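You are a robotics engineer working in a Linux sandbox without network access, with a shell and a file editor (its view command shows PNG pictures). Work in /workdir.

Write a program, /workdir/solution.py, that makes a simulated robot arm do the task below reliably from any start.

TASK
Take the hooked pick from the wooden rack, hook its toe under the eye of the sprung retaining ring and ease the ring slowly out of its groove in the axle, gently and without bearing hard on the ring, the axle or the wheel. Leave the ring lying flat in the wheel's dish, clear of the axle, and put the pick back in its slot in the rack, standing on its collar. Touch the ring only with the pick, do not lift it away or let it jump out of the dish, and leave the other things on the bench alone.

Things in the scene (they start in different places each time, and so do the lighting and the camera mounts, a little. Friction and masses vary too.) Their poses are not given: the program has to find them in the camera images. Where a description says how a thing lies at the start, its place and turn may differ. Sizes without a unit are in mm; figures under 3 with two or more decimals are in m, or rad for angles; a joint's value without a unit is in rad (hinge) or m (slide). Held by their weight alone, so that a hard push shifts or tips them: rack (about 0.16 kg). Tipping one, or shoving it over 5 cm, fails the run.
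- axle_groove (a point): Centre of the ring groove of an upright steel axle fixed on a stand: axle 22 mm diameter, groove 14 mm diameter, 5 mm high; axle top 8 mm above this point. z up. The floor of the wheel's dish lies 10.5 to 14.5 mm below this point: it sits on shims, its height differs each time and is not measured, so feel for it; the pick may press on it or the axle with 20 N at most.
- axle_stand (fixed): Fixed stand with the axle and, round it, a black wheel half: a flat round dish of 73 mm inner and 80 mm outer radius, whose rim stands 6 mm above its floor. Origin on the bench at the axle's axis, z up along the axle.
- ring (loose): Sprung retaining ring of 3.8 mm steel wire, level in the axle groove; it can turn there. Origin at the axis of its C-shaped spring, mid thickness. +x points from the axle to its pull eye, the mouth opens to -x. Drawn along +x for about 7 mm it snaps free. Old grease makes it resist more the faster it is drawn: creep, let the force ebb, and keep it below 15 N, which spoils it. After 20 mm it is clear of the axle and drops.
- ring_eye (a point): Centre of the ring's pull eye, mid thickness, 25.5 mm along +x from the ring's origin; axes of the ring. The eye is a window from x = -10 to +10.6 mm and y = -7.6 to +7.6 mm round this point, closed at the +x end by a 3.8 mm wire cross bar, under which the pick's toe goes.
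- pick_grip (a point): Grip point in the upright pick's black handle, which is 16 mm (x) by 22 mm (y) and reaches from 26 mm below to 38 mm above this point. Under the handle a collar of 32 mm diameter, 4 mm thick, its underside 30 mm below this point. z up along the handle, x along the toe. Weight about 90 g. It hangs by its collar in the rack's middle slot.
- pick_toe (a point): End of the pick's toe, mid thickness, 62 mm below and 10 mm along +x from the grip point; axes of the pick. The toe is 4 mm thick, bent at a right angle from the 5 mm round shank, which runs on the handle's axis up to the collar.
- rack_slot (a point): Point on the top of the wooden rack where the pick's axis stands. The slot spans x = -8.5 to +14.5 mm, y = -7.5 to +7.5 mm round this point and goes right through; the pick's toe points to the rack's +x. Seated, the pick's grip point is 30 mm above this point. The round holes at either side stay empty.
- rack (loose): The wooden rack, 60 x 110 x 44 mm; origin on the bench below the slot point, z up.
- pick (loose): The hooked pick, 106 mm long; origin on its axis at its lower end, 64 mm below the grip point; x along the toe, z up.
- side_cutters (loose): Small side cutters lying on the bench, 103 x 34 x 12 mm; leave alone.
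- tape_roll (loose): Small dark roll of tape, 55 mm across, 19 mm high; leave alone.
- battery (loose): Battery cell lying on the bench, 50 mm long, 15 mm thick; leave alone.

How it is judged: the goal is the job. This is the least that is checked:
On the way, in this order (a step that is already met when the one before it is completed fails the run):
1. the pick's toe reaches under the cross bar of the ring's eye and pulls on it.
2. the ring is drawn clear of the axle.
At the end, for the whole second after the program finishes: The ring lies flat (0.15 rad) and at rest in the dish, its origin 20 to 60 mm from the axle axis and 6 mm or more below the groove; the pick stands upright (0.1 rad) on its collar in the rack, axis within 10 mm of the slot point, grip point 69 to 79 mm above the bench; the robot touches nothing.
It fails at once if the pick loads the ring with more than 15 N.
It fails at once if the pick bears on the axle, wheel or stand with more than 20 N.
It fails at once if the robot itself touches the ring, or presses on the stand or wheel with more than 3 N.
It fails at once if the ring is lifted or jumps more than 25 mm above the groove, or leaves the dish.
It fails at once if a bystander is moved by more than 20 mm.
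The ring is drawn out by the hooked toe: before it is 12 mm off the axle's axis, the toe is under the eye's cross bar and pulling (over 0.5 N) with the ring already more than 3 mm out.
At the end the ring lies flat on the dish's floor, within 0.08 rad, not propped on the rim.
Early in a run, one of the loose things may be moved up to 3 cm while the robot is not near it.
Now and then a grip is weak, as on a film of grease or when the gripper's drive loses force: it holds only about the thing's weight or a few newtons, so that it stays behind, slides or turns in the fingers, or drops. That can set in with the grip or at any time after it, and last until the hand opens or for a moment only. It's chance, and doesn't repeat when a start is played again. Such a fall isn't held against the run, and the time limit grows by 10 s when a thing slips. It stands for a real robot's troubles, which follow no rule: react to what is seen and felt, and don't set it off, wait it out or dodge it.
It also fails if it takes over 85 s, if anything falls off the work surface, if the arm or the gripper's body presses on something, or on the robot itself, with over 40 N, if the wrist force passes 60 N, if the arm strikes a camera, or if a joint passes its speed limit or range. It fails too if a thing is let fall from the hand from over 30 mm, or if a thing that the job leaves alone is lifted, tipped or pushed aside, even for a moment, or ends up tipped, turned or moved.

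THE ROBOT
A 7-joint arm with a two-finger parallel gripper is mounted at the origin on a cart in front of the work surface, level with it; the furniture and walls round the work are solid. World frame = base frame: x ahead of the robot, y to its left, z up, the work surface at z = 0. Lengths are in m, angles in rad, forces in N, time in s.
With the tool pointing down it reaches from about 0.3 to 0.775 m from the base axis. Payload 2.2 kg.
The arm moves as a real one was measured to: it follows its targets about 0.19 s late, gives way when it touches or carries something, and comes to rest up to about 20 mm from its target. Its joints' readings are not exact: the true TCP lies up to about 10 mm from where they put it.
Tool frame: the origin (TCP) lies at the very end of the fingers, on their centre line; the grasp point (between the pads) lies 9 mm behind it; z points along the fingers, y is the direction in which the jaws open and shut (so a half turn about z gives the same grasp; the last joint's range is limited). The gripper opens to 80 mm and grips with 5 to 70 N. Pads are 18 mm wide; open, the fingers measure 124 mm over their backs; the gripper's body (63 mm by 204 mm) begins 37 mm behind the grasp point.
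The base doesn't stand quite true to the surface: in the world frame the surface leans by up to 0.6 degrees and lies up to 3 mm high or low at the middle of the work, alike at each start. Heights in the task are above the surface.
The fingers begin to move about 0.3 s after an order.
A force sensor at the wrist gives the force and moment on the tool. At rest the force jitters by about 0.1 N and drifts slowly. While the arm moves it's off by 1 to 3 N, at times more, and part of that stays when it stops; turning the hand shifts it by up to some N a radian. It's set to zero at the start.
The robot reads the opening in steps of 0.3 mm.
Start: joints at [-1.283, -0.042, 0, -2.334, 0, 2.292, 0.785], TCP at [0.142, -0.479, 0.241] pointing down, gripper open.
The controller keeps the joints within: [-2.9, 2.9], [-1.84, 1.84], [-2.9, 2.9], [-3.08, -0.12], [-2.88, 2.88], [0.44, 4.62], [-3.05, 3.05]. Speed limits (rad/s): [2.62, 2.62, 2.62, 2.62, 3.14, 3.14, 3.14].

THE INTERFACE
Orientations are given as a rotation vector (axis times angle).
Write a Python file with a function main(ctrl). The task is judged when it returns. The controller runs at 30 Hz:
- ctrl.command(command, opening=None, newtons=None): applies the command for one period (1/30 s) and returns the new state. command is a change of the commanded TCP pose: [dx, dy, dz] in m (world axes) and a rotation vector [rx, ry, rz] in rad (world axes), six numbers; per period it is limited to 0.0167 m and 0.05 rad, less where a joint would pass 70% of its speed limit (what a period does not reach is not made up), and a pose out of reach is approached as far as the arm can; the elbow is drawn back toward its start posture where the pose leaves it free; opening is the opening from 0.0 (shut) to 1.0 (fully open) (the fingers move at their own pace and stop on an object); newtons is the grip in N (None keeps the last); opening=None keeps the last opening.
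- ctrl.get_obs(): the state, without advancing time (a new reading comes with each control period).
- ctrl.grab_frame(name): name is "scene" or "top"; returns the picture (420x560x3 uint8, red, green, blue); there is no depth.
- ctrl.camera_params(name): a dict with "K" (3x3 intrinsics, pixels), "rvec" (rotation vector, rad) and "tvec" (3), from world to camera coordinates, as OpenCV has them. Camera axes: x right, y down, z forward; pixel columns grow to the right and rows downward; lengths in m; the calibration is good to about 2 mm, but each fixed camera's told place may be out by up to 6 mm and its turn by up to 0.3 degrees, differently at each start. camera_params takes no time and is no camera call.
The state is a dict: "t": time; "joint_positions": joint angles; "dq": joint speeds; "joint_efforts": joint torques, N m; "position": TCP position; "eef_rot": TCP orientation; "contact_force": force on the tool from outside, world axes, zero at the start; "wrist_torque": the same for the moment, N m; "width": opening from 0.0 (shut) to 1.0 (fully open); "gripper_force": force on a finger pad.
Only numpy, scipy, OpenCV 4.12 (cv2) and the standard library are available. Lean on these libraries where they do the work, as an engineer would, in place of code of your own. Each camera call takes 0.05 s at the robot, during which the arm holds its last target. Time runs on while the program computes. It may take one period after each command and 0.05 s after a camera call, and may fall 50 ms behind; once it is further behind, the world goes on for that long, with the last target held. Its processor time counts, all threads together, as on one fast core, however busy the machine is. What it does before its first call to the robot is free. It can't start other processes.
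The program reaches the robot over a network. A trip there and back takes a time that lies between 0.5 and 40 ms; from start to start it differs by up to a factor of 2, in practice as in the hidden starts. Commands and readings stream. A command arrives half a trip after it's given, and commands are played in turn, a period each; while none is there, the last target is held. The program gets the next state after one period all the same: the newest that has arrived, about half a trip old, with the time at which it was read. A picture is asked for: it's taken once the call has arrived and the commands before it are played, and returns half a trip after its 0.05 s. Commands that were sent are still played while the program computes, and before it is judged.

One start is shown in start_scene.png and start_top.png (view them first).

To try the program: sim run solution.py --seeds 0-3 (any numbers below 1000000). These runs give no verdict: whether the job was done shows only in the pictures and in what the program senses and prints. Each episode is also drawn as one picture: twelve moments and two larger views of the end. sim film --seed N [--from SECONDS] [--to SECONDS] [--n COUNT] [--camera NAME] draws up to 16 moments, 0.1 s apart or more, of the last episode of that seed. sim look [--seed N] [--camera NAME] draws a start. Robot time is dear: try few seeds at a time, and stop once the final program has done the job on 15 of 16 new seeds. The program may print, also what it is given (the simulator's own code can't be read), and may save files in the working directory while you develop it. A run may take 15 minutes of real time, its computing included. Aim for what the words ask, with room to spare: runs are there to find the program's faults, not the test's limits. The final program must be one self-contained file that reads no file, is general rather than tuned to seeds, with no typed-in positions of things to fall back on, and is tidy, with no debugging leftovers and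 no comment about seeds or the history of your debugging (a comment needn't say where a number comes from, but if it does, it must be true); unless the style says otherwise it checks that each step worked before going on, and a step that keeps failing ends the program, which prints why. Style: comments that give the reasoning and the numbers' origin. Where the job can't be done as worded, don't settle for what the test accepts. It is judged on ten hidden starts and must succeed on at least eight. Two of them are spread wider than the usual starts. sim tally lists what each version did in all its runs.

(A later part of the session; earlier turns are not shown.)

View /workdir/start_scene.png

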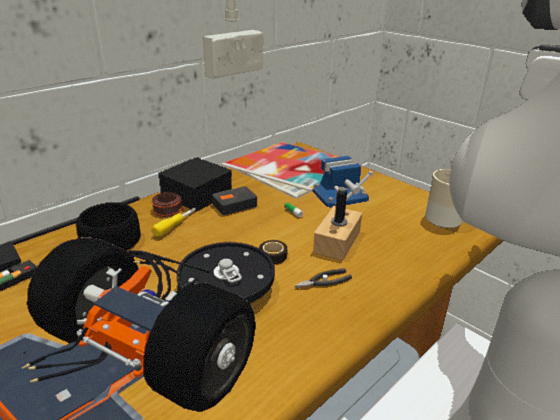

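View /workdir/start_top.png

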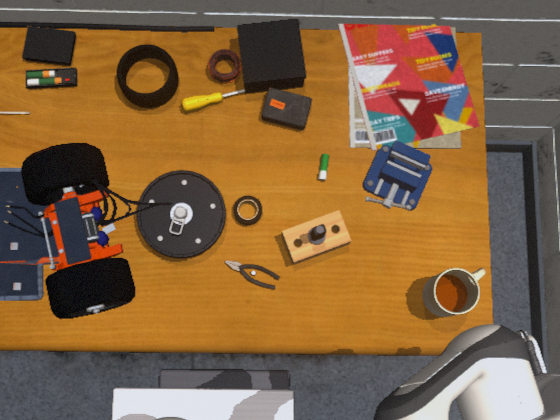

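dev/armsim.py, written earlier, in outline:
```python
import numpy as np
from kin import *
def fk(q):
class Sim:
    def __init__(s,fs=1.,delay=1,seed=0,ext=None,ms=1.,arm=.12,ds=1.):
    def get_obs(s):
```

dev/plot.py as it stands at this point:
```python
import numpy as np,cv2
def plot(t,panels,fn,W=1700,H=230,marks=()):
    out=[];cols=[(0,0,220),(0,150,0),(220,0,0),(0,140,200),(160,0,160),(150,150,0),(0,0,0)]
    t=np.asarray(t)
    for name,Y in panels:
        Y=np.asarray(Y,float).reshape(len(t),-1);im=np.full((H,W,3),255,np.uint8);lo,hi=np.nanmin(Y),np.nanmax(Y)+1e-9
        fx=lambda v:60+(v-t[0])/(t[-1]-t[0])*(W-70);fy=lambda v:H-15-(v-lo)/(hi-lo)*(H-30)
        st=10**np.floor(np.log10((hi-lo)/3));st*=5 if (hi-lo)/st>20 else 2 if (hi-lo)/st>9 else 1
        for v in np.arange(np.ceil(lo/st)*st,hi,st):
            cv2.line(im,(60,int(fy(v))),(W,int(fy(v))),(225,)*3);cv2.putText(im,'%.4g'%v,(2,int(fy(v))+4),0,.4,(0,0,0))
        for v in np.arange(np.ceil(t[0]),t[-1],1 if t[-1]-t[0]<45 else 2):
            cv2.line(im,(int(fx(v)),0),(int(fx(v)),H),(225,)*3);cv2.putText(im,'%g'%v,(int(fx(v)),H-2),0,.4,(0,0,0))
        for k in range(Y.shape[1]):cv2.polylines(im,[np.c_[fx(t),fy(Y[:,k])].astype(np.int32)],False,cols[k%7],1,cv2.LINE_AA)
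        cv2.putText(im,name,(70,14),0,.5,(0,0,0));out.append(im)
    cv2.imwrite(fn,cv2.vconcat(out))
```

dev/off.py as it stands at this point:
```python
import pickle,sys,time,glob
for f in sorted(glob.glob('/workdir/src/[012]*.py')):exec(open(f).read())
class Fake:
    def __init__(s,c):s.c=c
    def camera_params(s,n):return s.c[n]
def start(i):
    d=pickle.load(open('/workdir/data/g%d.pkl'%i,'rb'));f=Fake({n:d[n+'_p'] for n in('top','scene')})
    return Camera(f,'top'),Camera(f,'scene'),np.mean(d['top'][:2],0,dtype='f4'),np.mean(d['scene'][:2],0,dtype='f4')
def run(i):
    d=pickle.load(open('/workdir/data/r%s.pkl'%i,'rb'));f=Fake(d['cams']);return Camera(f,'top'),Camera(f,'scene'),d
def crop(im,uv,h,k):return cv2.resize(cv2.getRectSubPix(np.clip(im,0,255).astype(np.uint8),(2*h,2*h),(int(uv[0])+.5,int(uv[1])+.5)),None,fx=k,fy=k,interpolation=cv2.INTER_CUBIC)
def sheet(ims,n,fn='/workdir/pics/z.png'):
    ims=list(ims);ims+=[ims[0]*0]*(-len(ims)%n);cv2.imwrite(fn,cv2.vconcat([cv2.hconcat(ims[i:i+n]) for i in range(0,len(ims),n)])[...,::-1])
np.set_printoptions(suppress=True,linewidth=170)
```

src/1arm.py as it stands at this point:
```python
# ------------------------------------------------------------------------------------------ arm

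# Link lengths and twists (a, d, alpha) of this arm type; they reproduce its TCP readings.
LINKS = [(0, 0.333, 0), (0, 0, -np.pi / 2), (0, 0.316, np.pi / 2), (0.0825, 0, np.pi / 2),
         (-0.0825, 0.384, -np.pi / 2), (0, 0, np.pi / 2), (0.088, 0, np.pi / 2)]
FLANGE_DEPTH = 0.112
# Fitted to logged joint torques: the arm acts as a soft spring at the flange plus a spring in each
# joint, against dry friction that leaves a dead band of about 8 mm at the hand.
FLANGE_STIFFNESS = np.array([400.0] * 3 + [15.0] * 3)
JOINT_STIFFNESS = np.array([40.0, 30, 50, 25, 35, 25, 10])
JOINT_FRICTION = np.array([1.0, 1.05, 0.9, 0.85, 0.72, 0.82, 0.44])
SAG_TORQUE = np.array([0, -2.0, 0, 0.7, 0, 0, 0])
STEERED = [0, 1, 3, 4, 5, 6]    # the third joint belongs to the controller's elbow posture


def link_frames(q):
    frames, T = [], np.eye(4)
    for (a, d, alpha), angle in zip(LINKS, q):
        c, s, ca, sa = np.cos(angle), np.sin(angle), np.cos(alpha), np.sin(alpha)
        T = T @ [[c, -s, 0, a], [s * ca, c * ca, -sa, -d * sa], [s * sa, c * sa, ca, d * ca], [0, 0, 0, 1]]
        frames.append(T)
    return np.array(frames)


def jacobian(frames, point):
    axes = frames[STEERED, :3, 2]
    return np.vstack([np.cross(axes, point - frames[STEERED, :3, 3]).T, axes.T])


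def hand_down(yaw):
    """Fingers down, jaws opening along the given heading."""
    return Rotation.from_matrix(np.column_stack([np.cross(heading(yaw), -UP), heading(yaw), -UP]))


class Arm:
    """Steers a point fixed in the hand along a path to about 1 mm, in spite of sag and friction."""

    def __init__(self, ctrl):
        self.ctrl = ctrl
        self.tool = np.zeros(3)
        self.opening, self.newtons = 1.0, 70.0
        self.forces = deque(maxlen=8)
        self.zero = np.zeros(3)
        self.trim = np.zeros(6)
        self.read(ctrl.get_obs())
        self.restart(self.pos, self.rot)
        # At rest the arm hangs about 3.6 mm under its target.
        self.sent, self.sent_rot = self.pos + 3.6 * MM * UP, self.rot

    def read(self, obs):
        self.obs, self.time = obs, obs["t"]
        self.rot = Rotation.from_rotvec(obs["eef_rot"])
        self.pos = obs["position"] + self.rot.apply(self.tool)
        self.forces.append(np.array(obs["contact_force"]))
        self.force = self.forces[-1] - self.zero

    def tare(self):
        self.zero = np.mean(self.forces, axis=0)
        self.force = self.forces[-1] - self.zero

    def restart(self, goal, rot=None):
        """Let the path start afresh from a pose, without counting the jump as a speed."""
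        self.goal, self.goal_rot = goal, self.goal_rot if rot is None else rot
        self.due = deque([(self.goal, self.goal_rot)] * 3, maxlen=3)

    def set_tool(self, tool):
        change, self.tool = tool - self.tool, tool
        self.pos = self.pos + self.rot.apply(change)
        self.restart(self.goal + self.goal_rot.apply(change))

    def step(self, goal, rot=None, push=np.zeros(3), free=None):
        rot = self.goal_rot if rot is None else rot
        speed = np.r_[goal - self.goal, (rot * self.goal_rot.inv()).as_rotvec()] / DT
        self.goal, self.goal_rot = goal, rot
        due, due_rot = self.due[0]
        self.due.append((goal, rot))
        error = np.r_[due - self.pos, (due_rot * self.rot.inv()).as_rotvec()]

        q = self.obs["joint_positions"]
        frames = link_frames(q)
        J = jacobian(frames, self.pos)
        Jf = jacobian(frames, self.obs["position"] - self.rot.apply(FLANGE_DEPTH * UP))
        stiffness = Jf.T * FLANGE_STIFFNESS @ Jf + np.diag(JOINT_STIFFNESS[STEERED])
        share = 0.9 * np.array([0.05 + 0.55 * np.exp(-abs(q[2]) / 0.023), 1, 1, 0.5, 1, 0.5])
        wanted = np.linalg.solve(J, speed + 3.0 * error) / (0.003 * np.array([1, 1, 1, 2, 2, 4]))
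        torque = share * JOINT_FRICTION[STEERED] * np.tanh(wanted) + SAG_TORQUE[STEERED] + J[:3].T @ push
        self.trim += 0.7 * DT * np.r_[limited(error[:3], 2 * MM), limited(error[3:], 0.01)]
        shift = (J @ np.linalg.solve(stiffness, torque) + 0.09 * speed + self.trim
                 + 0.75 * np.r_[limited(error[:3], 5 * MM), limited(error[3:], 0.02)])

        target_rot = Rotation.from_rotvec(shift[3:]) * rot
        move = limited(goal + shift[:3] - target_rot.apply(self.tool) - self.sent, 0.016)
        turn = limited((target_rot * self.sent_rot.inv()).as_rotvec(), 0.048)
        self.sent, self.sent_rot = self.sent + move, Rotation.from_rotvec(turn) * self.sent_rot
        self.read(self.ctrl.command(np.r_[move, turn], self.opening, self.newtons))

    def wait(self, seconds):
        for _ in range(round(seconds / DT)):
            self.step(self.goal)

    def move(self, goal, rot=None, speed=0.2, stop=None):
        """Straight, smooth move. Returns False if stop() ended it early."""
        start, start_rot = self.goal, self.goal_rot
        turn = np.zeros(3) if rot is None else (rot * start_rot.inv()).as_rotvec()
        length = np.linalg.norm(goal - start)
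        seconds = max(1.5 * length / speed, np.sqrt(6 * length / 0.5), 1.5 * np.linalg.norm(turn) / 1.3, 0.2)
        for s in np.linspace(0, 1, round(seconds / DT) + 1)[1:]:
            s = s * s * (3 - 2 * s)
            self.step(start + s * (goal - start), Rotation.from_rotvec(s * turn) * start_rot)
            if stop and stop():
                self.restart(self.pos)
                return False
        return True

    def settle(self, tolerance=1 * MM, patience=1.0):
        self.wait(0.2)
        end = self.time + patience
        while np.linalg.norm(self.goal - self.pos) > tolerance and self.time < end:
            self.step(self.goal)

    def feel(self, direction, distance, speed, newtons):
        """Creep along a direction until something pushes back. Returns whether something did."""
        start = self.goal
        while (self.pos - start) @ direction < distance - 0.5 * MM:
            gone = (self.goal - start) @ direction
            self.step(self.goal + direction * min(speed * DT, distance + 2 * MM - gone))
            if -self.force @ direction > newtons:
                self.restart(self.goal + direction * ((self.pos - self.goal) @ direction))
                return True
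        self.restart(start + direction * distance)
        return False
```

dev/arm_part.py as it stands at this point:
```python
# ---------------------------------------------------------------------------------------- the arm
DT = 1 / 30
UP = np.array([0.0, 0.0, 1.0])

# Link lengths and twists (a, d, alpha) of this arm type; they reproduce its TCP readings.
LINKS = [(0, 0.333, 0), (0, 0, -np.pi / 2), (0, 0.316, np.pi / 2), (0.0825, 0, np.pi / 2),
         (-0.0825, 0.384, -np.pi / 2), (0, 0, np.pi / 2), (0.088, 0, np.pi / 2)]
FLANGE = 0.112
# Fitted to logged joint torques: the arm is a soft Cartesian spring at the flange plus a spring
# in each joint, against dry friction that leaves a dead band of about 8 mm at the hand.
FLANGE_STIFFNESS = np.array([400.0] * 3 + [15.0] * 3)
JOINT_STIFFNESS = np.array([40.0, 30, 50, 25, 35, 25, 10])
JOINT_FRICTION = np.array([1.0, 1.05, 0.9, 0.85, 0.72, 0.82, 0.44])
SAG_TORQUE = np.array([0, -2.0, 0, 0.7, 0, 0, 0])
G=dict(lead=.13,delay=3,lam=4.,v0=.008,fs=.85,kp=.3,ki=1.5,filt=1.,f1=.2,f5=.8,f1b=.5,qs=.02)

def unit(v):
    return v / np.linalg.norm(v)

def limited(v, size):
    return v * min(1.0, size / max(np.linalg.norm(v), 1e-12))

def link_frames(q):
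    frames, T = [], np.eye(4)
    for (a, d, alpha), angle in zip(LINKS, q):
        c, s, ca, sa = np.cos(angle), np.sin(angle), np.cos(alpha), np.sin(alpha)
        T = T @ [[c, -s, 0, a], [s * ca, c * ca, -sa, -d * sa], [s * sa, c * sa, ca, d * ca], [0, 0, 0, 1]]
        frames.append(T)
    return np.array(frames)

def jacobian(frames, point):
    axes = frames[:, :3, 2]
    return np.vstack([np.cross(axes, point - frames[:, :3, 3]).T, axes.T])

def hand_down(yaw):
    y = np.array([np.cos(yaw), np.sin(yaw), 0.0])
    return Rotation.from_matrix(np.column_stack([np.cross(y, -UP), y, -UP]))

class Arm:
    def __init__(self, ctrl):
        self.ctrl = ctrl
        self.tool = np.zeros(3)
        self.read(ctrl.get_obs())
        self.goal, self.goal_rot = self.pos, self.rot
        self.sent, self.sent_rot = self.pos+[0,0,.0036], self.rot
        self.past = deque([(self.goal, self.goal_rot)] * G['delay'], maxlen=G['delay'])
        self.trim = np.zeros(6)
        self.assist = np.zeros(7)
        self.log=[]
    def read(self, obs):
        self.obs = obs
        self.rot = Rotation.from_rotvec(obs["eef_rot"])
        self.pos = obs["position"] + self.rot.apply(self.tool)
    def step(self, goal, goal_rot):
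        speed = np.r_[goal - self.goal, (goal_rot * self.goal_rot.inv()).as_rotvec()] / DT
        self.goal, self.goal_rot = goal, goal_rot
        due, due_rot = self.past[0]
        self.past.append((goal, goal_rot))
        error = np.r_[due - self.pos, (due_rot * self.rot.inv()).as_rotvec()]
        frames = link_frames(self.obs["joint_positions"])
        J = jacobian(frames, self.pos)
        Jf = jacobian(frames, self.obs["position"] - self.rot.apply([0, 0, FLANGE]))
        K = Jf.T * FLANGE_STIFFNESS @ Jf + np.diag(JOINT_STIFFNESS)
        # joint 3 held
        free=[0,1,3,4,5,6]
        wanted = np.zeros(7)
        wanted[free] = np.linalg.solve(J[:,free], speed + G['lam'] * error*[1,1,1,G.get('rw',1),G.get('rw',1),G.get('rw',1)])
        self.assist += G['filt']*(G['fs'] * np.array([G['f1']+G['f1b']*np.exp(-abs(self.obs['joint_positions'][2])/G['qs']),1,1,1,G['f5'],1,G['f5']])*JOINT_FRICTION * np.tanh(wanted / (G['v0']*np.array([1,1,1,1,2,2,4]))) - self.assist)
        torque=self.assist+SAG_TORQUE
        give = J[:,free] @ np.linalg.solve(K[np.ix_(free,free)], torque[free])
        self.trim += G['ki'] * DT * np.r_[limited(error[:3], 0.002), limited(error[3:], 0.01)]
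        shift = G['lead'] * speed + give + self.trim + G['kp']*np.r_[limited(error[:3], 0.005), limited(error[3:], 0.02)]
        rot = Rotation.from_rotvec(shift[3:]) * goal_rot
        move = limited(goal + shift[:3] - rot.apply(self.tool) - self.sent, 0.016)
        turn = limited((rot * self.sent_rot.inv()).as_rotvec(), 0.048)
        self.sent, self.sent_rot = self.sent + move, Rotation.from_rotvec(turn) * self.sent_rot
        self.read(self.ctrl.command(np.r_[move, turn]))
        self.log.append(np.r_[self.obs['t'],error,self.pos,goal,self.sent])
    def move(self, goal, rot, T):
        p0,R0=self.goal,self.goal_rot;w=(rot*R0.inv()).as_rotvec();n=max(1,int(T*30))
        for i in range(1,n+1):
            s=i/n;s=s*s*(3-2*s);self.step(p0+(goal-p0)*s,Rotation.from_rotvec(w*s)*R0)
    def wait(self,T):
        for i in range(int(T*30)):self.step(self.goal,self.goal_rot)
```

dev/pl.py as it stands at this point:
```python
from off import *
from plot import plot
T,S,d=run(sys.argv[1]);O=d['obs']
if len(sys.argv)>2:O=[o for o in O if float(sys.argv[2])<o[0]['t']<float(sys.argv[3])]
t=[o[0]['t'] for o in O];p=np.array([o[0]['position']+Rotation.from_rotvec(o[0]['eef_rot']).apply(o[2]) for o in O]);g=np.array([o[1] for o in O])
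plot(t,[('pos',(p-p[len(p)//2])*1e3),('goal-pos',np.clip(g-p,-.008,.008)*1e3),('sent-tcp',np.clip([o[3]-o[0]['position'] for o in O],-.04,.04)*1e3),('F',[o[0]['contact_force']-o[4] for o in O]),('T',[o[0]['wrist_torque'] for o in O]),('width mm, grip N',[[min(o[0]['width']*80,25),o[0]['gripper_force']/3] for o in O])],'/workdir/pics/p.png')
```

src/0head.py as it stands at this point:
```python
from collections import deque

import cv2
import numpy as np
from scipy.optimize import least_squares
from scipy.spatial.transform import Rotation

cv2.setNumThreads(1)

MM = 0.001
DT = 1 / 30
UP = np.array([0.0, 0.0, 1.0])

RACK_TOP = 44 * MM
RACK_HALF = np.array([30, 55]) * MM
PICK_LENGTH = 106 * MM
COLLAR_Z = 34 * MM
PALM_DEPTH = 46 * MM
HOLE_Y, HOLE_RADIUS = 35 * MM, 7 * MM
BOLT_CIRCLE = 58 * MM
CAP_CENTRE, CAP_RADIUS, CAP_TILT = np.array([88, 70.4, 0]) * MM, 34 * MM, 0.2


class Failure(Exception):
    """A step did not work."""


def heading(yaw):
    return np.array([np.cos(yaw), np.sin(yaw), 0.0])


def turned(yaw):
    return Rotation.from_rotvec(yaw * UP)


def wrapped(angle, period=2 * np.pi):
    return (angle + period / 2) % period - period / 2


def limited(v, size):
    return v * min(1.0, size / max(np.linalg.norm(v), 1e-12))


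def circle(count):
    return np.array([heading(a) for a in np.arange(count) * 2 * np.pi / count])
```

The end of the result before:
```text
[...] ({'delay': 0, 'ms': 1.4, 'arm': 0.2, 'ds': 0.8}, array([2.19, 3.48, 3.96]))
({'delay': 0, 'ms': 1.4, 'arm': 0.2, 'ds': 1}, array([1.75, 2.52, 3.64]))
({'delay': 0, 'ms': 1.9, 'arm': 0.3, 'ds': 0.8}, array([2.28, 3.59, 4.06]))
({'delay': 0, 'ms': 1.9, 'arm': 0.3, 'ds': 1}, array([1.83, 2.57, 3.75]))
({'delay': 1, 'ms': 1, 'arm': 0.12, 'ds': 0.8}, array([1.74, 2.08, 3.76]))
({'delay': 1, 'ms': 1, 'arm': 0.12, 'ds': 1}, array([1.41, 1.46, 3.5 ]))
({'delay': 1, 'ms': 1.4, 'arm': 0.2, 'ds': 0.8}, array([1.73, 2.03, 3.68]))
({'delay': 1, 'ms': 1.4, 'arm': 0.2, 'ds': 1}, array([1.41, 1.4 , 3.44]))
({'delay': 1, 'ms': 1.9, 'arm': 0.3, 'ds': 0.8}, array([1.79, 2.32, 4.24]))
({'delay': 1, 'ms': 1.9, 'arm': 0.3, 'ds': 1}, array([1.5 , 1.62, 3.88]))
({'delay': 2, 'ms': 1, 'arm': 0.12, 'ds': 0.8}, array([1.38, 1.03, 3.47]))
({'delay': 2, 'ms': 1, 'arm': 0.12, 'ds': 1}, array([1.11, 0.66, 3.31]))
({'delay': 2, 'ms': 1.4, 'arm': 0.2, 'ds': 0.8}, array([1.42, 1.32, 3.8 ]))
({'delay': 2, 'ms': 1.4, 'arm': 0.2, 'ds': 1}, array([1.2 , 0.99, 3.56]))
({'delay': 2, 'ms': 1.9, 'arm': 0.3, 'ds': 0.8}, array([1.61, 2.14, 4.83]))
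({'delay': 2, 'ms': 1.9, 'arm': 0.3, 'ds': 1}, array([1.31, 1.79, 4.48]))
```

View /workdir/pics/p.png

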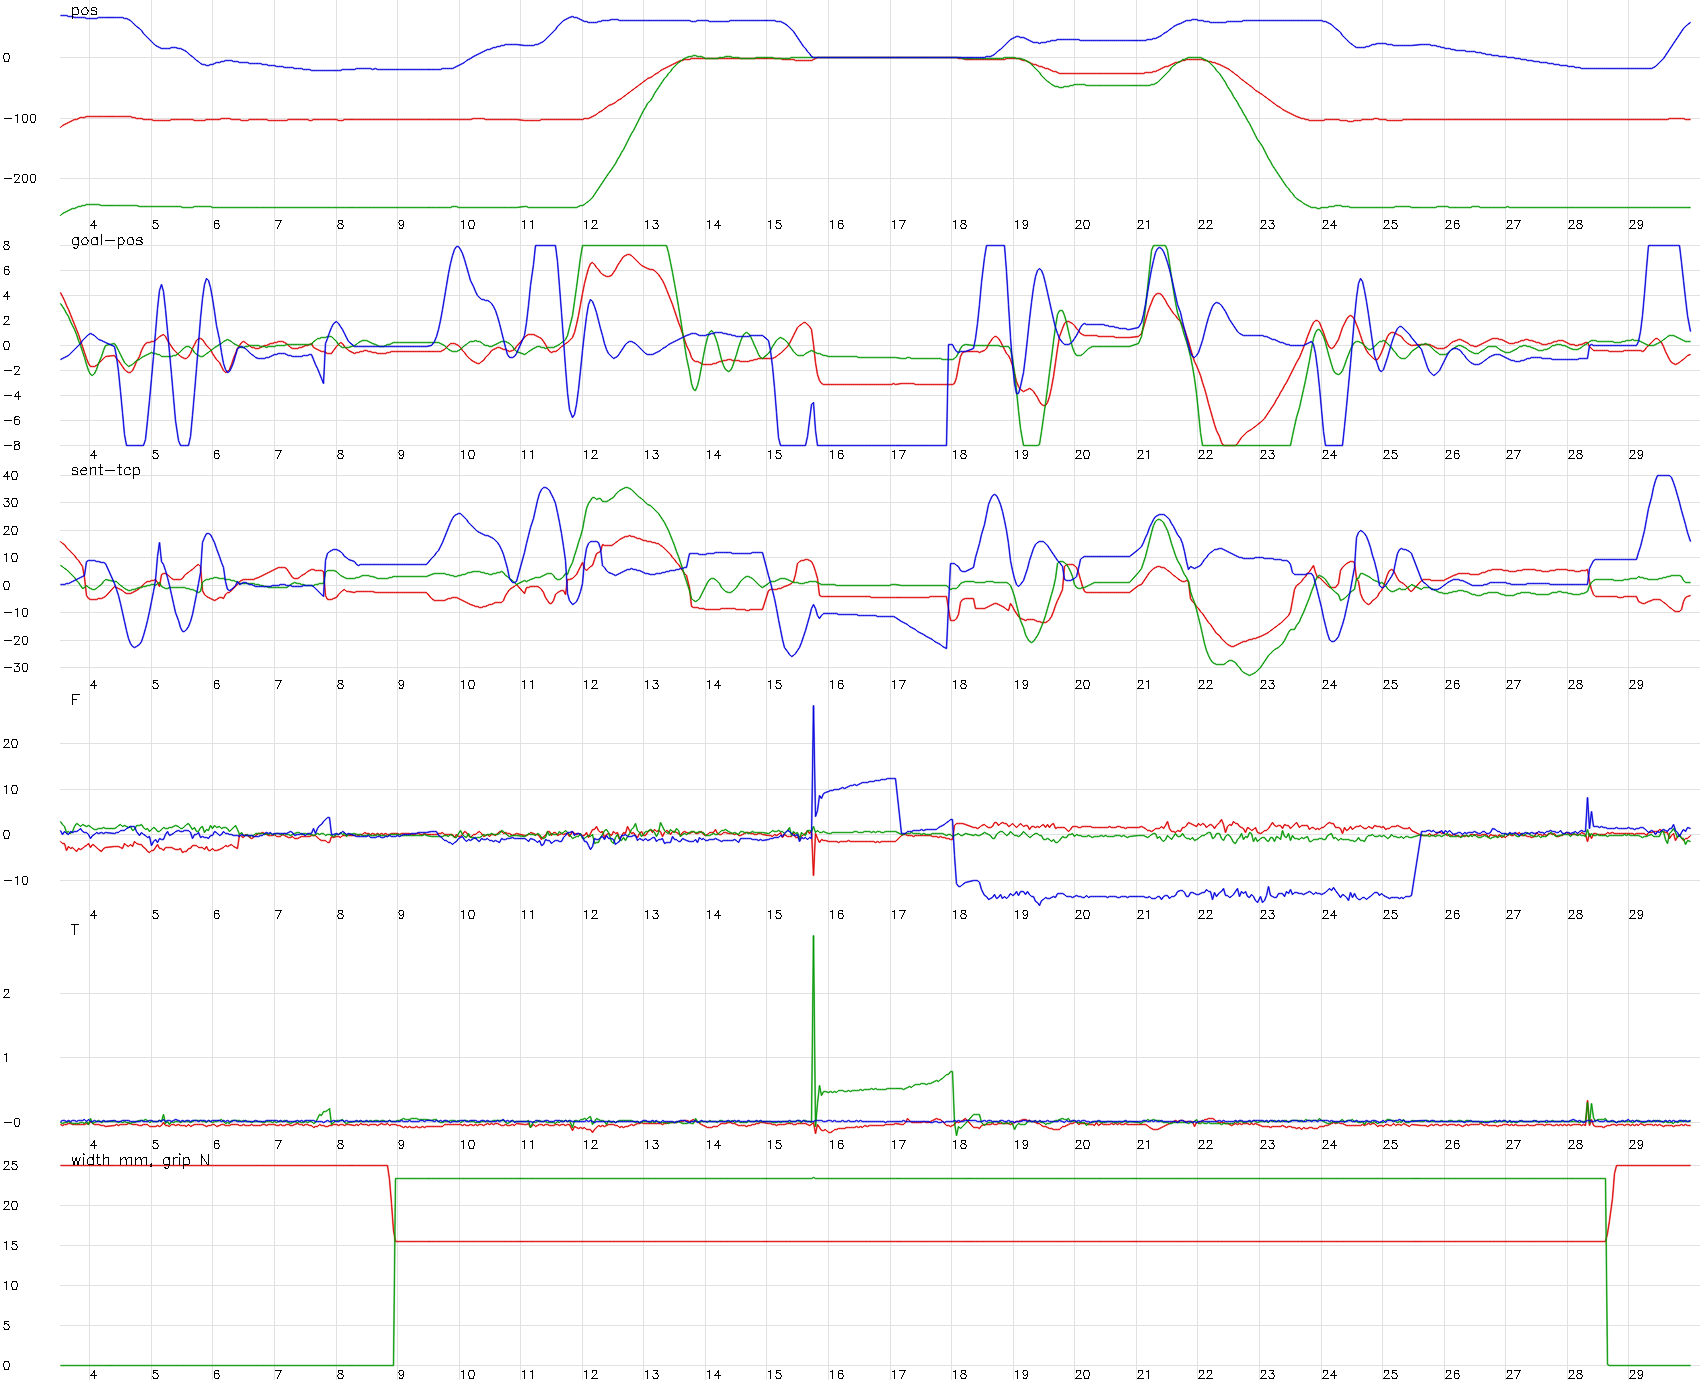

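```bash
cd /workdir; cat > dev/tune3.py <<'E'
import sys;sys.path.insert(0,'dev')
from armsim import Sim;from plot import plot
from multiprocessing import Pool
src=open('src/0head.py').read()+open('src/1arm.py').read()
for a,b in (("] * 3, maxlen=3)","] * G['delay'], maxlen=G['delay'])"),("share = 0.9 * np.array([0.05 + 0.55 * np.exp(-abs(q[2]) / 0.023), 1, 1, 0.5, 1, 0.5])","share = G['fs'] * np.array([G['f1'] * np.exp(-abs(q[2]) / 0.025), 1, 1, G['f5'], 1, G['f5']])"),("3.0 * error) / (0.003","G['lam'] * error) / (G['v0']"),("+= 0.7 * DT","+= G['ki'] * DT"),("0.09 * speed","G['lead'] * speed"),("+ 0.75 * np.r_","+ G['kp'] * np.r_"),("s = s * s * (3 - 2 * s)","s = s**3*(10-15*s+6*s*s) if G['mj'] else s*s*(3-2*s)"),("6 * length / 0.5","6 * length / .3")):
    assert a in src,a;src=src.replace(a,b)
exec(src)
G={}
def run(fs,delay,seed):
    a=Arm(Sim(fs,delay,seed));R=hand_down(.3*(seed-1));p=np.array([.42+.05*seed,-.02,.18]);log=[];rest=[]
    a.move(p,R,.3);a.set_tool(np.array([0,0,.058]));p=a.goal;st=a.step
    def step(*x,**k):
        due=a.due[0][0];e=due-a.pos;st(*x,**k);v=a.goal-due
        if np.linalg.norm(v)>.002:e=e-.7*v*(e@v)/(v@v)
        log.append(np.r_[a.time,e,a.pos,a.sent-a.goal])
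    a.step=step;a.wait(.5)
    for d,v in (([0,0,-.05],.1),([0,0,-.012],.01),([0,0,.03],.1),([.02,-.03,0],.1),([.002,0,0],.1),([0,0,-.025],.02),([-.012,.004,0],.015),([.012,-.004,0],.015),([0,0,.02],.05)):
        p=p+d;a.move(p,R,v);a.wait(.4)
    return np.array(log)
def score(g):
    G.update(g);E=np.vstack([run(*c) for c in ((1,2,0),(.9,3,1),(1.15,2,2))]);e=np.linalg.norm(E[:,1:4],axis=1)*1e3
    return g,float(np.sqrt(np.mean(e**2)).round(2)),float(e.max().round(2)),float((np.median(abs(np.diff(E[:,7:10],axis=0)).sum(1))*1e3).round(2))
if __name__=='__main__':
  rng=np.random.default_rng(0);best=score(dict(delay=3,fs=.9,f1=.6,f5=.5,lam=3,v0=.003,ki=.7,lead=.09,kp=.75,mj=0));print(best)
  best=score(dict(delay=5,fs=.85,f1=.5,f5=.5,lam=3,v0=.004,ki=.7,lead=.05,kp=.4,mj=0));print(best);cost=lambda r:r[1]+.15*r[2]+.7*r[3]
  with Pool(4) as P:
    for it in range(10):
      ts=[{k:(v*np.exp(rng.normal(0,.25 if k!='fs' else .06)) if k not in('delay','mj') else v) for k,v in best[0].items()} for _ in range(12)]
      for g in ts:
        dd=int(rng.choice([-1,0,0,1]));g['delay']+=dd;g['lead']=max(g['lead']-dd*.03,.005);g['mj']=int(rng.random()<.3)
      best=min(P.map(score,ts)+[best],key=cost);print({k:round(float(v),3) for k,v in best[0].items()},best[1:])
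  G.update(best[0]);E=run(1,2,0);plot(E[:,0],[('err',E[:,1:4]*1e3),('pos',(E[:,4:7]-E[0,4:7])*1e3),('cmd-goal',(E[:,7:10]-[0,0,.058])*1e3)],'pics/p.png')
E
OMP_NUM_THREADS=1 python3 dev/tune3.py
```

View /workdir/pics/p.png

```text
({'delay': 3, 'fs': 0.9, 'f1': 0.6, 'f5': 0.5, 'lam': 3, 'v0': 0.003, 'ki': 0.7, 'lead': 0.09, 'kp': 0.75, 'mj': 0}, 1.38, 5.38, 0.33)
({'delay': 5, 'fs': 0.85, 'f1': 0.5, 'f5': 0.5, 'lam': 3, 'v0': 0.004, 'ki': 0.7, 'lead': 0.05, 'kp': 0.4, 'mj': 0}, 1.21, 3.83, 0.26)
{'delay': 5.0, 'fs': 0.86, 'f1': 0.427, 'f5': 0.455, 'lam': 2.284, 'v0': 0.003, 'ki': 0.819, 'lead': 0.058, 'kp': 0.553, 'mj': 0.0} (1.15, 3.77, 0.28)
{'delay': 5.0, 'fs': 0.86, 'f1': 0.427, 'f5': 0.455, 'lam': 2.284, 'v0': 0.003, 'ki': 0.819, 'lead': 0.058, 'kp': 0.553, 'mj': 0.0} (1.15, 3.77, 0.28)
{'delay': 5.0, 'fs': 0.955, 'f1': 0.449, 'f5': 0.414, 'lam': 4.323, 'v0': 0.003, 'ki': 0.604, 'lead': 0.061, 'kp': 0.548, 'mj': 0.0} (1.05, 3.64, 0.34)
{'delay': 5.0, 'fs': 0.907, 'f1': 0.463, 'f5': 0.339, 'lam': 3.827, 'v0': 0.002, 'ki': 0.517, 'lead': 0.047, 'kp': 0.6, 'mj': 0.0} (1.07, 3.7, 0.28)
{'delay': 5.0, 'fs': 0.952, 'f1': 0.34, 'f5': 0.337, 'lam': 3.948, 'v0': 0.003, 'ki': 0.532, 'lead': 0.058, 'kp': 0.529, 'mj': 0.0} (1.06, 3.58, 0.3)
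{'delay': 5.0, 'fs': 0.952, 'f1': 0.34, 'f5': 0.337, 'lam': 3.948, 'v0': 0.003, 'ki': 0.532, 'lead': 0.058, 'kp': 0.529, 'mj': 0.0} (1.06, 3.58, 0.3)
{'delay': 5.0, 'fs': 0.952, 'f1': 0.34, 'f5': 0.337, 'lam': 3.948, 'v0': 0.003, 'ki': 0.532, 'lead': 0.058, 'kp': 0.529, 'mj': 0.0} (1.06, 3.58, 0.3)
{'delay': 5.0, 'fs': 0.948, 'f1': 0.339, 'f5': 0.263, 'lam': 3.969, 'v0': 0.002, 'ki': 0.606, 'lead': 0.056, 'kp': 0.534, 'mj': 0.0} (1.06, 3.63, 0.27)
{'delay': 5.0, 'fs': 0.948, 'f1': 0.339, 'f5': 0.263, 'lam': 3.969, 'v0': 0.002, 'ki': 0.606, 'lead': 0.056, 'kp': 0.534, 'mj': 0.0} (1.06, 3.63, 0.27)
{'delay': 5.0, 'fs': 0.948, 'f1': 0.339, 'f5': 0.263, 'lam': 3.969, 'v0': 0.002, 'ki': 0.606, 'lead': 0.056, 'kp': 0.534, 'mj': 0.0} (1.06, 3.63, 0.27)
```

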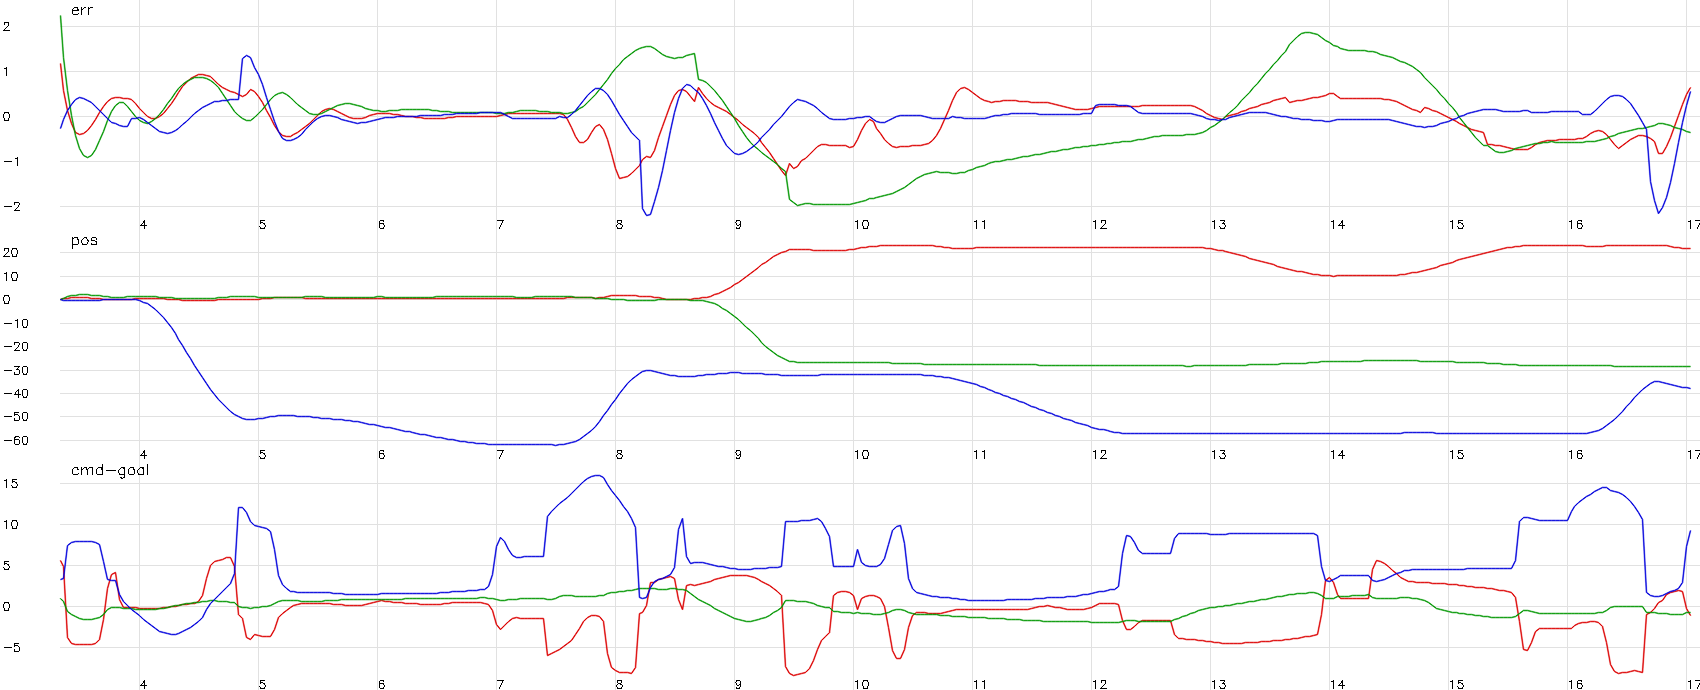

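```bash
cd /workdir; python3 - <<'E'
s=open('src/1arm.py').read()
for a,b in (("] * 3, maxlen=3)","] * 5, maxlen=5)"),("share = 0.9 * np.array([0.05 + 0.55 * np.exp(-abs(q[2]) / 0.023), 1, 1, 0.5, 1, 0.5])","share = 0.93 * np.array([0.5 * np.exp(-abs(q[2]) / 0.025), 1, 1, 0.35, 1, 0.35])"),("3.0 * error)","4.0 * error)"),("+= 0.7 * DT","+= 0.6 * DT"),("0.09 * speed","0.055 * speed"),("+ 0.75 * np.r_","+ 0.53 * np.r_"),("6 * length / 0.5","6 * length / 0.3")):
    assert a in s;s=s.replace(a,b)
open('src/1arm.py','w').write(s)
E
cat >> src/2vision.py <<'E'

def triangulate(cameras, points):
    """The point nearest to each camera's line of sight through its own estimate."""
    rays = [(p - cam.centre) / np.linalg.norm(p - cam.centre) for cam, p in zip(cameras, points)]
    across = [np.eye(3) - np.outer(ray, ray) for ray in rays]
    return np.linalg.solve(sum(across), sum(A @ p for A, p in zip(across, points)))


def find_bolts(cam, image, guess, reach, phases):
    """Centre and phase of the five bolt heads on the dish's floor, and how many of them fit."""
    cell, n = 1 * MM, 64
    spots = cv2.morphologyEx(image.min(axis=2), cv2.MORPH_TOPHAT, np.ones((9, 9), np.uint8))
    spots = np.maximum(spots - 12, 0)
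    plan, corner = cam.plan(spots, guess, reach + n * cell, cell)
    votes = cv2.GaussianBlur(np.tanh(plan / 60), (0, 0), 2.0)
    size = len(votes) - 2 * n
    best = (-np.inf,)
    for phase in phases:
        at = np.round(turned(phase).apply(circle(5))[:, :2] * BOLT_CIRCLE / cell).astype(int) + n
        total = sum(votes[row:row + size, col:col + size] for col, row in at)
        _, score, _, peak = cv2.minMaxLoc(total)
        if score > best[0]:
            best = score, corner + cell * np.array([peak[0] + n, peak[1] + n, 0]), phase
    _, centre, phase = best

    grid = np.dstack([*np.mgrid[-9:10, -9:10] * MM, np.zeros((19, 19))])
    heads, mass = centre + BOLT_CIRCLE * turned(phase).apply(circle(5)), np.zeros(5)
    for i in [0, 1, 2, 3, 4] * 2:
        weight = np.maximum(cam.sample(spots, heads[i] + grid), 0) * (np.linalg.norm(grid, axis=2) < 9 * MM)
        mass[i] = weight.sum()
        heads[i] += np.tensordot(weight, grid, 2) / (mass[i] + 1e-9)
    whole = mass > 0.35 * np.sort(mass)[-2]

    def misfit(x):
        return (x[:2] + x[3] * turned(x[2]).apply(circle(5))[:, :2] - heads[:, :2])[whole].ravel() / MM

    fit = least_squares(misfit, [*centre[:2], phase, BOLT_CIRCLE], loss="cauchy", f_scale=0.5)
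    fitting = np.sum(np.linalg.norm(fit.fun.reshape(-1, 2), axis=1) < 1.5)
    return np.r_[fit.x[:2], centre[2]], fit.x[2], fitting


def find_ring(cam, image, guess, reach, yaws):
    """Origin and heading of the ring, from the bright outer part of its eye on the black dish."""
    points, normals = [], []
    for side in (1, -1):
        for x in np.arange(24, 36) * MM:
            for y in (EYE_HALF, -EYE_HALF):
                points.append([x, y + np.sign(y) * WIRE / 2 - side * WIRE / 2, 0])
                normals.append([0, side, 0])
        for y in np.arange(-6, 7) * MM:
            points.append([BAR_X + WIRE / 2 - side * WIRE / 2, y, 0])
            normals.append([side, 0, 0])
    return find_outline(cam, image.min(axis=2), np.array(points), np.array(normals), guess, reach, yaws)


def find_seated_pick(cam, image, guess, reach, yaw=None):
    """Where the pick stands in the rack, from its dark collar and, given its heading, its handle."""
    toward = (cam.centre - guess) * [1, 1, 0] / np.linalg.norm((cam.centre - guess)[:2])
    normals = np.array([d for d in circle(72) if d @ toward > -0.1])
    points = COLLAR_RADIUS * normals
    if yaw is not None:
        for side in (np.cross(UP, toward), np.cross(toward, UP)):
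            width = np.abs(turned(-yaw).apply(side)[:2]) @ HANDLE_HALF
            edge = guess + width * side + np.outer(np.arange(16, 56, 2) * MM, UP)
            points = np.vstack([points, cam.slide(edge, guess[2]) - guess])
            normals = np.vstack([normals, [side] * len(edge)])
    origin, _, score = find_outline(cam, image.mean(axis=2), points, normals, guess, reach, [0.0])
    return origin, score


def stroke(cam, pixels, a, b, radius):
    """How much of each pixel a rod from a to b covers, with the lens's blur."""
    ua, ub = cam.project(np.array([a, b]))
    along = np.clip((pixels - ua) @ (ub - ua) / ((ub - ua) @ (ub - ua)), 0, 1)
    distance = np.linalg.norm(pixels - ua - along[:, None] * (ub - ua), axis=1)
    half = radius * cam.focal / (cam.R[2] @ (a - cam.centre))
    return 0.5 * (np.tanh((half - distance) / 0.75) + np.tanh((half + distance) / 0.75))


def find_foot(cam, image, empty, guess, reach, yaw):
    """The pick's lower end on the dish's floor: its place, the toe's heading, the shank's lean, a score.

    Shank and toe are matched as two pale rods. Whatever was bright in the empty dish is masked out.
    """
    u, v = np.round(cam.project(guess + 10 * MM * UP)).astype(int)
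    n = int((reach + 20 * MM) * cam.focal / np.linalg.norm(guess - cam.centre))
    window = np.s_[v - n:v + n + 1, u - n:u + n + 1]
    grey, before = image[window].mean(axis=2), empty[window].mean(axis=2)
    dark = cv2.erode((before < np.percentile(before, 30) + 25).astype(np.uint8), np.ones((3, 3), np.uint8))
    grey = np.clip(grey - np.median(grey[dark > 0]), -10, None)
    pixels = np.dstack(np.mgrid[window][::-1]).reshape(-1, 2).astype(float)
    sideways = np.cross(UP, guess - cam.centre) / np.linalg.norm((guess - cam.centre)[:2])

    def rods(x, pixels):
        foot = guess + [x[0] * MM, x[1] * MM, 0]
        shank = stroke(cam, pixels, foot + 2.5 * MM * UP, foot + 21 * MM * (UP + x[3] * sideways), 2.5 * MM)
        toe = stroke(cam, pixels, foot + 2 * MM * UP, foot + 2 * MM * UP + 8 * MM * heading(x[2]), 2 * MM)
        return np.column_stack([shank, np.maximum(toe - shank, 0)])

    fits = []
    for toe in (yaw, yaw + np.pi):
        shape = rods([0, 0, toe, 0], pixels).sum(axis=1).reshape(grey.shape).astype(np.float32)
        halo = cv2.GaussianBlur(shape, (0, 0), 2.0)
        match = cv2.filter2D(np.tanh(grey / 50) * dark, -1, shape - halo, borderType=cv2.BORDER_CONSTANT)
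        du, dv = np.subtract(cv2.minMaxLoc(match)[3], n)
        to_pixels = (cam.project(guess + MM * np.eye(3)[:2]) - cam.project(guess)).T
        x0 = np.r_[np.linalg.solve(to_pixels, [du, dv]), toe, 0]
        foot = cam.project(guess) + [du, dv]
        near = (dark.ravel() > 0) & (np.abs(pixels - foot + [0, 2]) < [10, 8]).all(axis=1)
        seen = grey.ravel()[near]

        def misfit(x):
            A = rods(x, pixels[near])
            return np.r_[A @ np.maximum(np.linalg.lstsq(A, seen, rcond=None)[0], 20) - seen, 30 * (x[2] - toe)]

        fit = least_squares(misfit, x0, x_scale=[1, 1, 0.2, 0.1], max_nfev=15)
        fits.append((1 - 2 * fit.cost / (seen @ seen + 1e-9), *fit.x))
    score, x, y, toe, lean = max(fits)
    return guess + [x * MM, y * MM, 0], toe, lean, score, min(fits)[0]


E
python3 - <<'E'
s=open('/workdir/src/0head.py').read()
s=s.replace("PALM_DEPTH","COLLAR_RADIUS = 16 * MM\nHANDLE_HALF = np.array([8, 11]) * MM\nWIRE = 3.8 * MM\nEYE_HALF = 7.6 * MM\nBAR_X = 36.1 * MM\nPALM_DEPTH")
open('/workdir/src/0head.py','w').write(s)
E
cat > dev/t3.py <<'E'
from off import *
def wheel(T,S,a,b):
    h,_=find_hub(T,a);ct,ph,nt=find_bolts(T,a,h,.008,np.arange(36)*np.pi/90);cs,ps,ns=find_bolts(S,b,ct,.04,[ph])
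    return ct,cs,triangulate((T,S),(ct,cs)),nt,ns
if __name__=='__main__':
  for i in range(16):
    T,S,a,b=start(i)
    r=find_rack(T,a,WORK_CENTRE,WORK_HALF,np.arange(-12,12)*np.pi/24);s=find_rack(S,b,r[0],.05,[r[1]]);t0=time.process_time()
    p,sc=find_seated_pick(S,b,r[0],.05,r[1]);p2,sc2=find_seated_pick(S,b,p,.008)
    ct,cs,w,nt,ns=wheel(T,S,a,b);rz=triangulate((T,S),(r[0],p2))[2]
    out=[]
    for c,im,x in((T,a,ct),(S,b,cs)):
      ax=c.slide(x,w[2])+.012*UP;o,y,q=find_ring(c,im,ax,.002,np.arange(120)*np.pi/60);e=o+.03*heading(y)-ax
      out+=[round(np.degrees(np.arctan2(e[1],e[0]))%360,1),round(np.degrees(y),1),round(np.linalg.norm(e)*1e3,1),round(q,2),'|']
    print(i,((p-s[0])*1e3).round(1)[:2],round(sc,2),((p2-s[0])*1e3).round(1)[:2],round(sc2,2),nt,ns,'floor',round((w[2]-rz+.044)*1e3,1),*out,round(time.process_time()-t0,2))
  for i in range(3):
    T,S,d=run(i);P=[p for p in d['pics'] if p[0]=='scene'];a=d['pics'][0][2].astype('f4');b=P[0][2].astype('f4')
    r=find_rack(T,a,WORK_CENTRE,WORK_HALF,np.arange(-12,12)*np.pi/24);p0,_=find_seated_pick(S,b,r[0],.05,r[1]);p0,_=find_seated_pick(S,b,p0,.008)
    for k in(2,3,4,-1):
      im=P[k][2].astype('f4');p,sc=find_seated_pick(S,im,p0,.04,r[1]);p2,sc2=find_seated_pick(S,im,p0,.012);print(i,k,((p-p0)*1e3).round(1),round(sc,2),((p2-p0)*1e3).round(1),round(sc2,2))
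    ct,cs,w,nt,ns=wheel(T,S,a,b);cs=S.slide(cs,w[2])
    for k in(8,9,10):
      t0=time.process_time();f=find_foot(S,P[k][2].astype('f4'),b,cs+[0,.045,0],.015,np.pi);print('foot',((f[0]-cs)*1e3).round(1),np.round(f[1:],2),round(time.process_time()-t0,3))
E
python3 dev/t3.py
```

```text
0 [ 0.7 -1.2] 0.91 [ 0.6 -1.2] 0.9 5 5 floor 28.4 181.1 181.7 30.3 0.91 | 182.9 182.9 30.3 0.75 | 0.4
1 [-0.2 -0.9] 0.91 [ 0.3 -0.9] 0.88 5 4 floor 33.0 190.8 190.9 30.0 0.91 | 188.7 187.4 30.6 0.85 | 0.37
2 [ 0.8 -1.3] 0.91 [ 0.8 -1.3] 0.91 5 5 floor 28.4 145.2 146.1 30.7 0.91 | 145.6 149.9 32.9 0.48 | 0.38
3 [ 0.2 -2.3] 0.93 [ 0.4 -2.3] 0.92 5 5 floor 30.1 167.1 167.7 30.6 0.88 | 164.8 159.5 33.5 0.74 | 0.36
4 [ 0.5 -1.2] 0.89 [ 0.6 -1.2] 0.91 5 5 floor 30.1 151.1 151.1 30.3 0.89 | 149.6 146.3 36.2 0.35 | 0.39
5 [ 2.  -1.1] 0.93 [ 1.8 -1.4] 0.92 5 5 floor 29.1 168.2 167.9 29.9 0.9 | 169.5 165.3 30.5 0.66 | 0.37
6 [ 0.1 -1.6] 0.91 [ 0.  -1.6] 0.91 5 5 floor 30.8 167.8 168.1 30.5 0.9 | 165.4 161.9 33.3 0.78 | 0.35
7 [ 0.2 -1.5] 0.91 [ 0.2 -1.4] 0.92 5 5 floor 31.0 183.6 183.2 30.7 0.89 | 180.4 177.8 32.6 0.82 | 0.35
8 [ 0.8 -2. ] 0.91 [ 0.8 -1.9] 0.91 5 4 floor 28.2 183.2 183.4 29.9 0.88 | 184.2 181.7 30.5 0.78 | 0.33
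9 [ 0.6 -1.2] 0.91 [ 0.6 -1.2] 0.92 5 5 floor 27.8 206.7 207.1 29.9 0.9 | 212.5 201.5 30.2 0.82 | 0.33
10 [ 0.7 -0.6] 0.87 [ 0.7 -0.6] 0.88 5 5 floor 31.8 177.5 177.1 30.6 0.9 | 174.3 172.2 33.1 0.69 | 0.35
11 [ 0.4 -7.7] 0.91 [ 0.6 -7.6] 0.9 5 4 floor 31.0 146.9 147.1 30.2 0.92 | 145.0 148.7 34.0 0.64 | 0.34
12 [ 0.8 -0.6] 0.91 [ 0.6 -0.8] 0.92 5 5 floor 28.9 189.4 189.2 30.1 0.9 | 189.4 183.0 30.2 0.77 | 0.34
13 [ 0.8 -1.1] 0.93 [ 0.7 -1.2] 0.92 5 5 floor 29.0 175.7 175.6 30.3 0.88 | 176.9 175.8 29.9 0.76 | 0.3
14 [ 0.6 -0.5] 0.9 [ 0.5 -0.5] 0.89 5 5 floor 31.1 200.9 201.4 30.5 0.92 | 199.9 194.4 31.0 0.78 | 0.32
15 [ 0.6 -0.5] 0.91 [ 0.4 -0.5] 0.92 5 5 floor 32.1 185.2 185.8 30.6 0.89 | 181.9 180.8 32.3 0.74 | 0.37
0 2 [0.7 0.2 0. ] 0.89 [0.5 0.  0. ] 0.84
0 3 [ 6.4 -0.4  0. ] 0.85 [ 6.8 -0.1  0. ] 0.86
0 4 [33.2 -5.9  0. ] 0.79 [10.2 -5.   0. ] 0.21
0 -1 [18.7  3.9  0. ] 0.86 [18.2  3.6  0. ] 0.43
foot [-9.4 53.9  0. ] [3.1  0.01 0.93 0.86] 0.046
foot [-11.5  54.5   0. ] [3.12 0.01 0.94 0.83] 0.038
foot [-11.5  54.5   0. ] [3.11 0.01 0.94 0.83] 0.039
1 2 [-0.3 -0.2  0. ] 0.9 [ 0.2 -0.3  0. ] 0.88
1 3 [ 0.3 -0.2  0. ] 0.9 [ 0.2 -0.2  0. ] 0.86
1 4 [-0.6 -0.5  0. ] 0.9 [ 0.3 -0.2  0. ] 0.86
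1 -1 [-13.6  -1.3   0. ] 0.9 [-13.8  -1.3   0. ] 0.86
foot [13.7 28.5  0. ] [ 4.35 -0.06  0.57  0.41] 0.051
foot [-12.8  36.1   0. ] [6.97 0.35 0.55 0.52] 0.052
foot [-12.8  36.1   0. ] [6.96 0.35 0.55 0.52] 0.05
2 2 [-0.1 -0.   0. ] 0.9 [0. 0. 0.] 0.91
2 3 [0.4 0.  0. ] 0.89 [ 0.4 -0.   0. ] 0.88
2 4 [ 0.2 -0.   0. ] 0.88 [0.3 0.  0. ] 0.88
2 -1 [ 0.2 -0.4  0. ] 0.88 [ 0.2 -0.3  0. ] 0.91
foot [-2.1 45.2  0. ] [ 3.19 -0.02  0.94  0.82] 0.038
foot [-4.8 43.7  0. ] [ 3.15 -0.03  0.95  0.81] 0.04
foot [-4.9 43.8  0. ] [ 3.16 -0.03  0.95  0.81] 0.045
```

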